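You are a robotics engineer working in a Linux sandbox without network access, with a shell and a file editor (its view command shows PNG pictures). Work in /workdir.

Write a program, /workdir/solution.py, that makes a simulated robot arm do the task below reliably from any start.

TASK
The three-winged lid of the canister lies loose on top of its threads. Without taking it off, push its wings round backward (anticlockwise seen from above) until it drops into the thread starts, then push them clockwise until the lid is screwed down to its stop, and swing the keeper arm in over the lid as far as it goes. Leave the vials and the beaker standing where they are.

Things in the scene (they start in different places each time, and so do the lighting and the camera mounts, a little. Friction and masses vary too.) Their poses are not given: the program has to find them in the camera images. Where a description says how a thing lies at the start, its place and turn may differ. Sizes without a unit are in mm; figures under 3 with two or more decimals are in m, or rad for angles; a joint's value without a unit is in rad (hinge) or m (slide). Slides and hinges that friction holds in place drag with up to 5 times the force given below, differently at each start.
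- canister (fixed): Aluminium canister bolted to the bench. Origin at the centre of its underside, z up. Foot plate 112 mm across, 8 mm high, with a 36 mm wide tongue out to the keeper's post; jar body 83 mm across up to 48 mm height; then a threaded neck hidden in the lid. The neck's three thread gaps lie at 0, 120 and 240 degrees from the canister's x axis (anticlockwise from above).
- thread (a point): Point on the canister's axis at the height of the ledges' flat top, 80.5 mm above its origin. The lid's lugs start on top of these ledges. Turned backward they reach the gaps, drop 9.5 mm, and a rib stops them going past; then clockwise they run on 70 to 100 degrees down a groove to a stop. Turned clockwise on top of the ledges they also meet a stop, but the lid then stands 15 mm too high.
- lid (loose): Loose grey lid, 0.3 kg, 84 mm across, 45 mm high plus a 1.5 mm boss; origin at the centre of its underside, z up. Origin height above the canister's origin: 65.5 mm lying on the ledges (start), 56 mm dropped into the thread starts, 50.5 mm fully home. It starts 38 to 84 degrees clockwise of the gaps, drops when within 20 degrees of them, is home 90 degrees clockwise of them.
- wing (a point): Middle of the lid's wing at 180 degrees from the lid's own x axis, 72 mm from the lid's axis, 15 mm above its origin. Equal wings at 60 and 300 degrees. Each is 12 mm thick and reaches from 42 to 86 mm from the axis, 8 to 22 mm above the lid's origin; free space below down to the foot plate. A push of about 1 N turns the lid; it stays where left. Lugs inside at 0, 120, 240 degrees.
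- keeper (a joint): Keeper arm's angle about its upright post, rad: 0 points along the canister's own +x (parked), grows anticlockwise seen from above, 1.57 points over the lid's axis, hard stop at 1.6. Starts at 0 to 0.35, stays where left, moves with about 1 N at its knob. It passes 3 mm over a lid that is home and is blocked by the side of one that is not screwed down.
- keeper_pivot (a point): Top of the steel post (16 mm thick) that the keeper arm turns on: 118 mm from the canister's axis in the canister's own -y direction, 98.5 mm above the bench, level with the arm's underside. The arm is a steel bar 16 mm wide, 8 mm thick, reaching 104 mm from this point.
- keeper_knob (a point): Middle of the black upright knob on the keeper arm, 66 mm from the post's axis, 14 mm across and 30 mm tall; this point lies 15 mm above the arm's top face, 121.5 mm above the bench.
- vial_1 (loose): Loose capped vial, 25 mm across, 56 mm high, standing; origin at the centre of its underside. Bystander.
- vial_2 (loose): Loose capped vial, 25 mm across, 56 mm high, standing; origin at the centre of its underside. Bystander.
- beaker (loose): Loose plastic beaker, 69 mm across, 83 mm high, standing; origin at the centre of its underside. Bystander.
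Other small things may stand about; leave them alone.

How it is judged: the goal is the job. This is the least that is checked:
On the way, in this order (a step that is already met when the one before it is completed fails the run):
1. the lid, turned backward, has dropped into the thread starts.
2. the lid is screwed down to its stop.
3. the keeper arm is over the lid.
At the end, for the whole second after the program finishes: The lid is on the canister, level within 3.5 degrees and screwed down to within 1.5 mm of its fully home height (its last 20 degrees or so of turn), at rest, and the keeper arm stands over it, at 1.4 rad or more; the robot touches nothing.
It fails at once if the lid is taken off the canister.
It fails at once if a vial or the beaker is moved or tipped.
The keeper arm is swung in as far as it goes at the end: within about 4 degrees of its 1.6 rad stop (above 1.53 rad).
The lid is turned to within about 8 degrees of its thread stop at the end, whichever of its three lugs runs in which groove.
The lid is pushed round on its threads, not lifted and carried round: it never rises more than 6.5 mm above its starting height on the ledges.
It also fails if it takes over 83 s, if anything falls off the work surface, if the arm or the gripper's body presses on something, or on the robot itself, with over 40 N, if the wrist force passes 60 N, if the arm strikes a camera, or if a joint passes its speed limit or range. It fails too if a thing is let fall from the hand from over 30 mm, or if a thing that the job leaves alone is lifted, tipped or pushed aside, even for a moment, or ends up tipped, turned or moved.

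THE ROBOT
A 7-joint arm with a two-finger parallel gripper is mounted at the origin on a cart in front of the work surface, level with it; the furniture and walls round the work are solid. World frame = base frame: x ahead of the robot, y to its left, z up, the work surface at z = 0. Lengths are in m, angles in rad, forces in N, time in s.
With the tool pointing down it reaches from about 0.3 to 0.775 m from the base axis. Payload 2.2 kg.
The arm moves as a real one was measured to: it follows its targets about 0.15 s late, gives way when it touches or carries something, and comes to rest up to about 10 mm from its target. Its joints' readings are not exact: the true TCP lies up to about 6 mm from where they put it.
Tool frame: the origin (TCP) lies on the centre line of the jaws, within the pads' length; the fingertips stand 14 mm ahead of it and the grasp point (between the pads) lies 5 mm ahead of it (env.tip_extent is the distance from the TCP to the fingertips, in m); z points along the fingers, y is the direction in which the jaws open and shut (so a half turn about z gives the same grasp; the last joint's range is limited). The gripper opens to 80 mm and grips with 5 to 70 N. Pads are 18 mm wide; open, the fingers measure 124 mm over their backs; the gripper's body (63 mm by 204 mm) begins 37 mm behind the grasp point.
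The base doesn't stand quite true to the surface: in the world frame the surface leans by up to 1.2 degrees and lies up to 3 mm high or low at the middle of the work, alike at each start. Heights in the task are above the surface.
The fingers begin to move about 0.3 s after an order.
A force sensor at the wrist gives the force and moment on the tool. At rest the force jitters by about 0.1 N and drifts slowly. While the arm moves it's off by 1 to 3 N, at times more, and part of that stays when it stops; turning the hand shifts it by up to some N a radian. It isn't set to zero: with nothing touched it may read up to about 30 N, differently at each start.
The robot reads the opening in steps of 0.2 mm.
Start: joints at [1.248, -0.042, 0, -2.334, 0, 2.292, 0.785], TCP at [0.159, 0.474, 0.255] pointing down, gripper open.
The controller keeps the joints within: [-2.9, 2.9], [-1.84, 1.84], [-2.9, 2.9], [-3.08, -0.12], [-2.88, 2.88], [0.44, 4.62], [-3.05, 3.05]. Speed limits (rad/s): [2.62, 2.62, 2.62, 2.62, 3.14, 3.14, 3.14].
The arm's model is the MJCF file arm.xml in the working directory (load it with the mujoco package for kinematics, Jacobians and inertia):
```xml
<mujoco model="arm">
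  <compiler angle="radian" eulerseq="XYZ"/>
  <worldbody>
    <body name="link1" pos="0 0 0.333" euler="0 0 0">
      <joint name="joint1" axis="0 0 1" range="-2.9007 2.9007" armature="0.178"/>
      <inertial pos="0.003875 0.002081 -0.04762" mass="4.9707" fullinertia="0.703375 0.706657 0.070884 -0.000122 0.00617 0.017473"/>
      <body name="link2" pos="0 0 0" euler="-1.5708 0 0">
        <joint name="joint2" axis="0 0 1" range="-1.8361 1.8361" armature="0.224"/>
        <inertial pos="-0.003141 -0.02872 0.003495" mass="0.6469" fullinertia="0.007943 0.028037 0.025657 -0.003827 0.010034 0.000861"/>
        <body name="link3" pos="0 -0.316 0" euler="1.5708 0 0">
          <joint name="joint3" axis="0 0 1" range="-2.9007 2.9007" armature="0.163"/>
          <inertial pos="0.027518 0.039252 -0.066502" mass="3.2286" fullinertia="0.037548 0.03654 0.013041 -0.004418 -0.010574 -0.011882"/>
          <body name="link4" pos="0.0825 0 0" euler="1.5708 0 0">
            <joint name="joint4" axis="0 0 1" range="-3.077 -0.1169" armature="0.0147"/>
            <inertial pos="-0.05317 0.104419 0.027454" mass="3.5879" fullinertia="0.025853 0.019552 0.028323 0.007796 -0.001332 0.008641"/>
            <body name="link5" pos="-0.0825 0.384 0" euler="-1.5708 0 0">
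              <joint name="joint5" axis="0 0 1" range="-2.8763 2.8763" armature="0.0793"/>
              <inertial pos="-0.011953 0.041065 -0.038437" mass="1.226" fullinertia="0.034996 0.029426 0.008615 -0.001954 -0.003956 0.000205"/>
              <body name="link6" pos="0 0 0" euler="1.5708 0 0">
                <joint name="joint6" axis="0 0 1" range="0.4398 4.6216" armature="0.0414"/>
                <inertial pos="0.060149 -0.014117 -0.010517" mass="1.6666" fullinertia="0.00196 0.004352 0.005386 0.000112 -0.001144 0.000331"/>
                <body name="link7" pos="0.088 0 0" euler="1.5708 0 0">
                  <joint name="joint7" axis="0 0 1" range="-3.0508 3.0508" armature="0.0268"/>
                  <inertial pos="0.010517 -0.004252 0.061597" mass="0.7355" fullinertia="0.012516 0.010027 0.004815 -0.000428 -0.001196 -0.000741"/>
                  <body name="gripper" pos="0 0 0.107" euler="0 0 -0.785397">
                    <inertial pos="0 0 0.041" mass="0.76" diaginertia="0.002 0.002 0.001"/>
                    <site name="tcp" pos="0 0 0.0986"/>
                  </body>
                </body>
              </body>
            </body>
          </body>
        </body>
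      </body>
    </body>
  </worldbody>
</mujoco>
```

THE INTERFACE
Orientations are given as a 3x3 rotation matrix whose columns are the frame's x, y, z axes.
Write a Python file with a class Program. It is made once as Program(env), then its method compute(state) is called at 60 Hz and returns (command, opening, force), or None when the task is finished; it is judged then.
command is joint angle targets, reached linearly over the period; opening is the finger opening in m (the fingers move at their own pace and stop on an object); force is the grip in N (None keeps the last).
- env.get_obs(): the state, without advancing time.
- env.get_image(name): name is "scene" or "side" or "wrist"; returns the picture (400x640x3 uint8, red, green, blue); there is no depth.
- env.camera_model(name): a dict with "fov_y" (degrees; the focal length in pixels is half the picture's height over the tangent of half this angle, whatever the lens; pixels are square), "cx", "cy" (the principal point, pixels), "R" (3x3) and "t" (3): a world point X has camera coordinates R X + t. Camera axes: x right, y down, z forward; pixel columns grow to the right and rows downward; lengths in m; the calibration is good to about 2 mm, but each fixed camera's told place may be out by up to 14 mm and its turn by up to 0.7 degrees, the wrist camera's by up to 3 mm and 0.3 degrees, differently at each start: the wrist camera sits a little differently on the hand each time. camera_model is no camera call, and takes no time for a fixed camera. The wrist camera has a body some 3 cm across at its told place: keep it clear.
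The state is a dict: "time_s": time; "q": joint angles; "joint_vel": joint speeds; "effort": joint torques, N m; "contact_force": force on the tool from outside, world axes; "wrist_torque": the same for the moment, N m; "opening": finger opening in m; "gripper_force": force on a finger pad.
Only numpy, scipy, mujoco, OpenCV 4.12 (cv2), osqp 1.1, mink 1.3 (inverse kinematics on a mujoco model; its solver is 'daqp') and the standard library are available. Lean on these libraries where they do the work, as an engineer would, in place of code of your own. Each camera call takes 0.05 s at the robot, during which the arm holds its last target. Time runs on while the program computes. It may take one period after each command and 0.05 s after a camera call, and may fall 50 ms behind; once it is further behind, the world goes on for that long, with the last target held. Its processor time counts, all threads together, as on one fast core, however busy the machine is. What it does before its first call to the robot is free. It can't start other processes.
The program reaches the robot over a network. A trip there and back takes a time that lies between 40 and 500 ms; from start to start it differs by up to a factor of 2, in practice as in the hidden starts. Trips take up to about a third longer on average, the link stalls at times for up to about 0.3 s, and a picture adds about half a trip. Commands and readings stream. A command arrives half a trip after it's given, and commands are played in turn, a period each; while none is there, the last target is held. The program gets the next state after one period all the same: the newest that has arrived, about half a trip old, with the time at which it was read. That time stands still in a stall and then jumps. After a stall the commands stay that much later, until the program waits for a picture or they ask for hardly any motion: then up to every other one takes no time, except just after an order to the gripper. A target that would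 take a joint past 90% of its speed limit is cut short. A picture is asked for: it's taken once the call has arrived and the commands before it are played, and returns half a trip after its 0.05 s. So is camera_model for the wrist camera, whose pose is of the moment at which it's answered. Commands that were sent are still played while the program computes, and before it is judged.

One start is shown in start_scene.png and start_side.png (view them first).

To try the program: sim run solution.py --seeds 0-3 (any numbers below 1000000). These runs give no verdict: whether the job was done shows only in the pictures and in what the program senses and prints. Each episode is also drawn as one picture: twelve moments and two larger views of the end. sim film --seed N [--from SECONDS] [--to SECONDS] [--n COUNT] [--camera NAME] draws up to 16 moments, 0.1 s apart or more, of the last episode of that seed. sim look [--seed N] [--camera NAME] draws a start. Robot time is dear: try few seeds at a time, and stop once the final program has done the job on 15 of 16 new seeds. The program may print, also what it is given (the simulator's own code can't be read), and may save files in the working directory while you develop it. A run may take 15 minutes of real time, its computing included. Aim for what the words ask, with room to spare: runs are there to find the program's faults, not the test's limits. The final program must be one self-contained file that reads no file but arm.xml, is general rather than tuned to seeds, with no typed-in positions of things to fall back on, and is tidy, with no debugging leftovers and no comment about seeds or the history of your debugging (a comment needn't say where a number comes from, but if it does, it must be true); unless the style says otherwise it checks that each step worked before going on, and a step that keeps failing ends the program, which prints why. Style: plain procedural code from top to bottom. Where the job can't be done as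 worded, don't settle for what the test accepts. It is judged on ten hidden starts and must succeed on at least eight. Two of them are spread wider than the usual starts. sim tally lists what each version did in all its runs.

View /workdir/start_scene.png

View /workdir/start_side.png

```bash
cd /workdir; ls -la; sim --help; sim run --help; sim look --help; sim film --help; nproc; python -V
```

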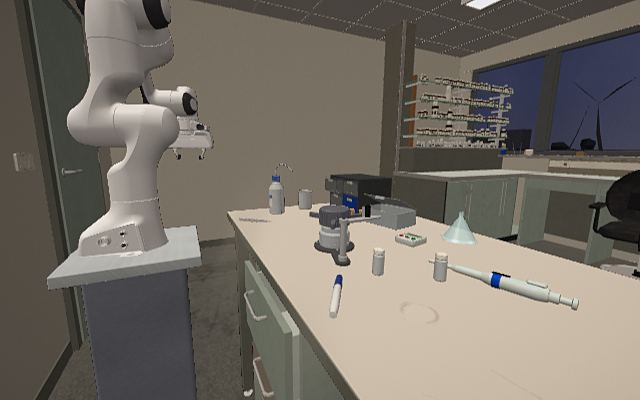

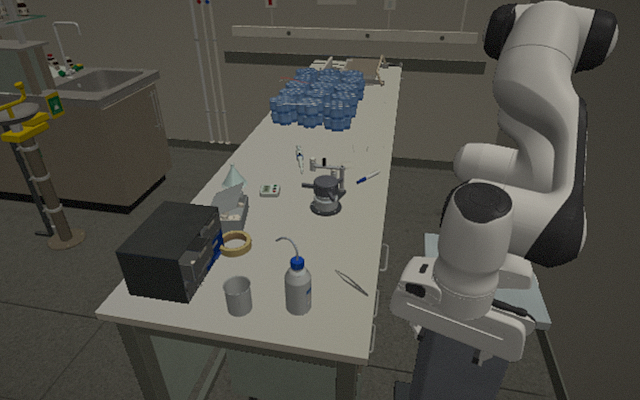

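```text
total 780
drwxr-xr-x  3 agent agent   4096 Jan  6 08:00 .
drwxr-xr-x 23 root  root    4096 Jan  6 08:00 ..
-rw-r--r--  1 agent agent   2540 Jan  1  1970 arm.xml
drwxr-xr-x  2 agent agent   4096 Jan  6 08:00 pics
-rw-r--r--  1 agent agent 354148 Jan  1  1970 start_scene.png
-rw-r--r--  1 agent agent 424193 Jan  1  1970 start_side.png
usage: sim [-h] {run,look,film,tally} ...

positional arguments:
  {run,look,film,tally}

options:
  -h, --help            show this help message and exit
usage: sim run [-h] [--seeds SEEDS] [--film] program

positional arguments:
  program

options:
  -h, --help     show this help message and exit
  --seeds SEEDS
  --film
usage: sim look [-h] [--seed SEED] [--camera CAMERA]

options:
  -h, --help       show this help message and exit
  --seed SEED
  --camera CAMERA
usage: sim film [-h] [--seed SEED] [--from START] [--to STOP] [--n N]
                [--camera CAMERA]

options:
  -h, --help       show this help message and exit
  --seed SEED
  --from START
  --to STOP
  --n N
  --camera CAMERA
4
Python 3.13.15
```

```bash
cd /workdir; for s in 0 1 2 3; do sim look --seed $s; done; sim look --seed 0 --camera wrist; ls pics; sim tally
```

```text
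picture: /workdir/pics/look_1.png
picture: /workdir/pics/look_2.png
picture: /workdir/pics/look_3.png
picture: /workdir/pics/look_4.png
picture: /workdir/pics/look_5.png
look_1.png
look_2.png
look_3.png
look_4.png
look_5.png
no runs yet
```

View /workdir/pics/look_1.png

View /workdir/pics/look_2.png

View /workdir/pics/look_5.png

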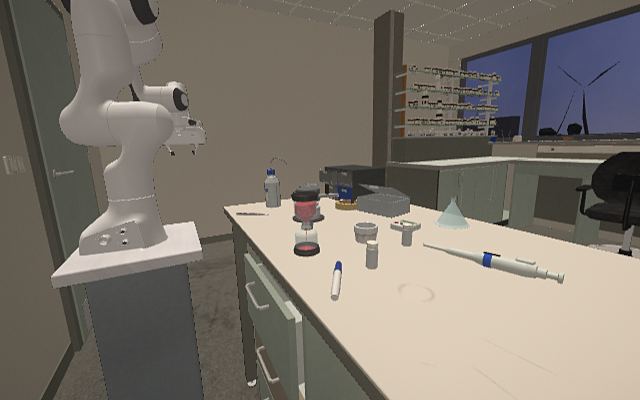

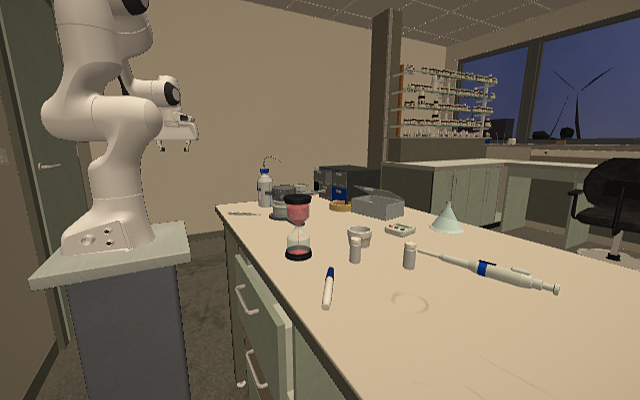

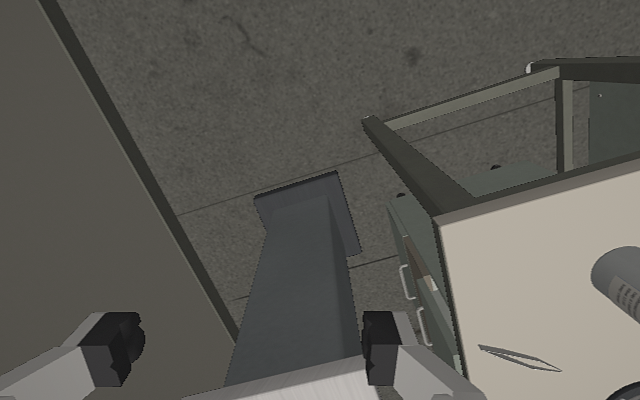

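```bash
mkdir -p /workdir/dev /workdir/data; cd /workdir; cat > dev/survey.py <<'E'
import numpy as np, mujoco, pickle, time, cv2, os
from scipy.spatial.transform import Rotation as Rot
M=mujoco.MjModel.from_xml_path('arm.xml'); D=mujoco.MjData(M)
def fk(q):
    D.qpos[:]=q; mujoco.mj_kinematics(M,D); mujoco.mj_comPos(M,D)
    return D.site_xpos[0].copy(), D.site_xmat[0].reshape(3,3).copy()
def ik(p,R,q):
    q=q.copy(); J=np.zeros((6,7))
    for i in range(100):
        pp,RR=fk(q); e=np.r_[p-pp,Rot.from_matrix(R@RR.T).as_rotvec()]
        mujoco.mj_jacSite(M,D,J[:3],J[3:],0)
        Jp=np.linalg.pinv(J); n=np.zeros(7); n[2]=-q[2]*.5
        q+=np.clip(Jp@e+(np.eye(7)-Jp@J)@n,-.2,.2)
    return q
def down(a): return Rot.from_euler('z',a).as_matrix()@np.diag([1.,-1,-1])
class Program:
    def __init__(s,env):
        s.env=env; s.g=s.run(); s.log=[]
    def compute(s,st):
        s.st=st; return next(s.g,None)
    def snap(s,n):
        im=s.env.get_image(n); c=s.env.camera_model(n); o=s.env.get_obs()
        s.log.append((n,im,c,o)); 
        if n=='wrist':
            p,R=fk(o['q']); C=-np.array(c['R']).T@c['t']
            print(o['time_s'],'cam in tool',R.T@(C-p),(R.T@np.array(c['R']).T).round(3).tolist(),p, o['contact_force'])
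    def run(s):
        q=np.array(s.st['q']); print(s.st, s.env.tip_extent)
        for n in('scene','side','wrist'): s.snap(n); print(n,s.log[-1][2])
        for p,a,T in [((.2,.45,.36),1.0,1),((.42,.05,.36),0,2.5),((.42,.1,.22),0,1.5),((.42,-.05,.22),0,1.5)]:
            q1=ik(np.array(p),down(a),q); N=int(T*60)
            for i in range(N+40):
                u=min(1,(i+1)/N); u=u**3*(10-15*u+6*u*u)
                yield q+(q1-q)*u,0.0,20
            q=q1
            if p[0]>.3: s.snap('wrist'); print(' target',p)
        s.snap('side');s.snap('scene')
        pickle.dump(s.log,open('data/survey_%d.pkl'%len([f for f in os.listdir('data') if f.startswith('survey')]),'wb'))
E
sim run dev/survey.py --seeds 0-1; ls data pics
```

```text
seed 0: ran (12.51 s)
  peaks (forces smoothed over 0.04 s; joint_speed as a share of its limit): {'wrist_N': 1.28, 'joint_speed': 0.29}
  printed:
    {'time_s': 0.0, 'q': array([ 1.24789705e+00, -4.21582266e-02,  1.05635155e-04, -2.33552248e+00,
           -2.02016819e-07,  2.29222097e+00,  7.85405398e-01]), 'joint_vel': array([-6.52798920e-04, -2.03485969e-04, -6.33558533e-04,  3.29059416e-05,
            2.32783900e-04,  8.13450512e-04,  1.98351796e-04]), 'effort': array([ -0.51018086, -26.78601925,  -0.55722881,  20.93252504,
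             0.47071635,   2.34428054,   0.02921804]), 'contact_force': array([ 2.51745164,  4.77679425, -7.99719116]), 'wrist_torque': array([ 0.1183615 , -0.15646234, -0.05772709]), 'gripper_force': 0.0, 'opening': 0.080444} 0.0136
    scene {'fov_y': 71.58905315331776, 'cx': 316.4217691355454, 'cy': 199.0828685423812, 'R': array([[ 0.88636821, -0.45956722, -0.05611921],
           [-0.13593229, -0.14245025, -0.98042355],
           [ 0.44257633,  0.87664468, -0.18873339]]), 't': array([-0.5036169 ,  0.14580393,  0.79654302])}
    side {'fov_y': 52.10304000899436, 'cx': 315.9849870513455, 'cy': 196.1199349498143, 'R': array([[-0.97855429, -0.20588944,  0.0064067 ],
           [-0.11545651,  0.52245513, -0.84481384],
           [ 0.17059103, -0.8274359 , -0.53502199]]), 't': array([0.44363392, 0.21699948, 1.15943011])}
    0.675 cam in tool [ 0.08382634  0.02484331 -0.07704777] [[0.001, -0.925, -0.38], [1.0, 0.001, 0.0], [-0.0, -0.38, 0.925]] [0.15844334 0.47367735 0.25443339] [ 2.49498751  4.80696052 -7.9314938 ]
    wrist {'fov_y': 64.02423411881018, 'cx': 314.9349554213677, 'cy': 203.55144048834316, 'R': array([[ 9.48682787e-01, -3.16229283e-01,  9.81922086e-05],
           [-2.92356639e-01, -8.76946799e-01,  3.81434014e-01],
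           [-1.20534495e-01, -3.61888591e-01, -9.24396064e-01]]), 't': array([-0.02548589,  0.41285692,  0.52884317])}
    5.825 cam in tool [ 0.08382529  0.02484697 -0.07704358] [[0.001, -0.925, -0.38], [1.0, 0.001, 0.0], [-0.0, -0.38, 0.925]] [0.4256741  0.051782   0.35639019] [ 2.91381193  4.37606926 -8.03570301]
     target (0.42, 0.05, 0.36)
    8.3 cam in tool [ 0.08382567  0.02484571 -0.07704552] [[0.001, -0.925, -0.38], [1.0, 0.001, 0.001], [-0.0, -0.38, 0.925]] [0.41802482 0.09724301 0.22016491] [ 3.32318748  4.44775676 -8.08786425]
     target (0.42, 0.1, 0.22)
    10.775 cam in tool [ 0.08382632  0.02484422 -0.07704785] [[0.001, -0.925, -0.38], [1.0, 0.001, 0.0], [-0.0, -0.38, 0.925]] [ 0.42174588 -0.04925788  0.21595033] [ 3.07526395  4.58679109 -8.00925109]
     target (0.42, -0.05, 0.22)
seed 1: ran (12.75 s)
  peaks (forces smoothed over 0.04 s; joint_speed as a share of its limit): {'wrist_N': 1.29, 'joint_speed': 0.3}
  printed:
    {'time_s': 0.0, 'q': array([ 1.24790056e+00, -4.21550051e-02,  1.00732851e-04, -2.33552598e+00,
            7.90993049e-07,  2.29223027e+00,  7.85398450e-01]), 'joint_vel': array([-5.64351636e-04,  2.11384643e-05,  5.20408070e-04,  5.56155736e-04,
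            3.08707645e-04,  3.54340057e-04,  3.71636147e-04]), 'effort': array([ -0.50900378, -26.77726066,  -0.55301824,  20.94295117,
             0.4785184 ,   2.34764446,   0.02908091]), 'contact_force': array([ 0.69428439, -4.59788269, -2.06337174]), 'wrist_torque': array([-0.05014882,  0.00917491, -0.0507746 ]), 'gripper_force': 0.0, 'opening': 0.080444} 0.0136
    scene {'fov_y': 71.58905315331776, 'cx': 316.4217691355454, 'cy': 199.0828685423812, 'R': array([[ 0.88425318, -0.46646098, -0.02259347],
           [-0.11178153, -0.16443132, -0.9800343 ],
           [ 0.45343269,  0.86912398, -0.19754064]]), 't': array([-0.52623747,  0.12360277,  0.76288041])}
    side {'fov_y': 52.10304000899436, 'cx': 315.9849870513455, 'cy': 196.1199349498143, 'R': array([[-0.9824551 , -0.18622164,  0.01017246],
           [-0.1099693 ,  0.53438916, -0.83805428],
           [ 0.15062779, -0.82446936, -0.54549202]]), 't': array([0.44155994, 0.21893319, 1.18376395])}
    0.725 cam in tool [ 0.08382654  0.02484238 -0.07704409] [[0.001, -0.925, -0.38], [1.0, 0.001, 0.0], [-0.0, -0.38, 0.925]] [0.15843971 0.47367883 0.2544346 ] [ 0.71611519 -4.62540759 -2.27678816]
    wrist {'fov_y': 64.02423411881018, 'cx': 314.9349554213677, 'cy': 203.55144048834316, 'R': array([[ 9.48682957e-01, -3.16228773e-01,  9.83112411e-05],
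           [-2.92356209e-01, -8.76946938e-01,  3.81434024e-01],
           [-1.20534200e-01, -3.61888700e-01, -9.24396060e-01]]), 't': array([-0.02548145,  0.4128579 ,  0.52884121])}
    5.925 cam in tool [ 0.0838268   0.02484429 -0.07704532] [[0.001, -0.925, -0.38], [1.0, 0.001, 0.0], [-0.0, -0.38, 0.925]] [0.42566681 0.05178395 0.35638853] [ 0.29534214 -4.34787441 -2.0144578 ]
     target (0.42, 0.05, 0.36)
    8.4333 cam in tool [ 0.08382479  0.02484219 -0.07703963] [[0.001, -0.925, -0.38], [1.0, 0.001, 0.0], [-0.0, -0.38, 0.925]] [0.41796616 0.09724581 0.22019356] [ 0.49735464 -4.4571679  -1.86569414]
     target (0.42, 0.1, 0.22)
    10.9583 cam in tool [ 0.08382522  0.02484169 -0.0770429 ] [[0.001, -0.925, -0.38], [1.0, 0.001, 0.0], [-0.0, -0.38, 0.925]] [ 0.4217569  -0.04920102  0.21594992] [ 0.60248388 -4.29553391 -1.92246038]
     target (0.42, -0.05, 0.22)
seed 0 drawn, picture: /workdir/pics/film_2_0.png
seed 1 drawn, picture: /workdir/pics/film_2_1.png
2 run
data:
survey_0.pkl
survey_1.pkl

pics:
film_2_0.png
film_2_1.png
look_1.png
look_2.png
look_3.png
look_4.png
look_5.png
```

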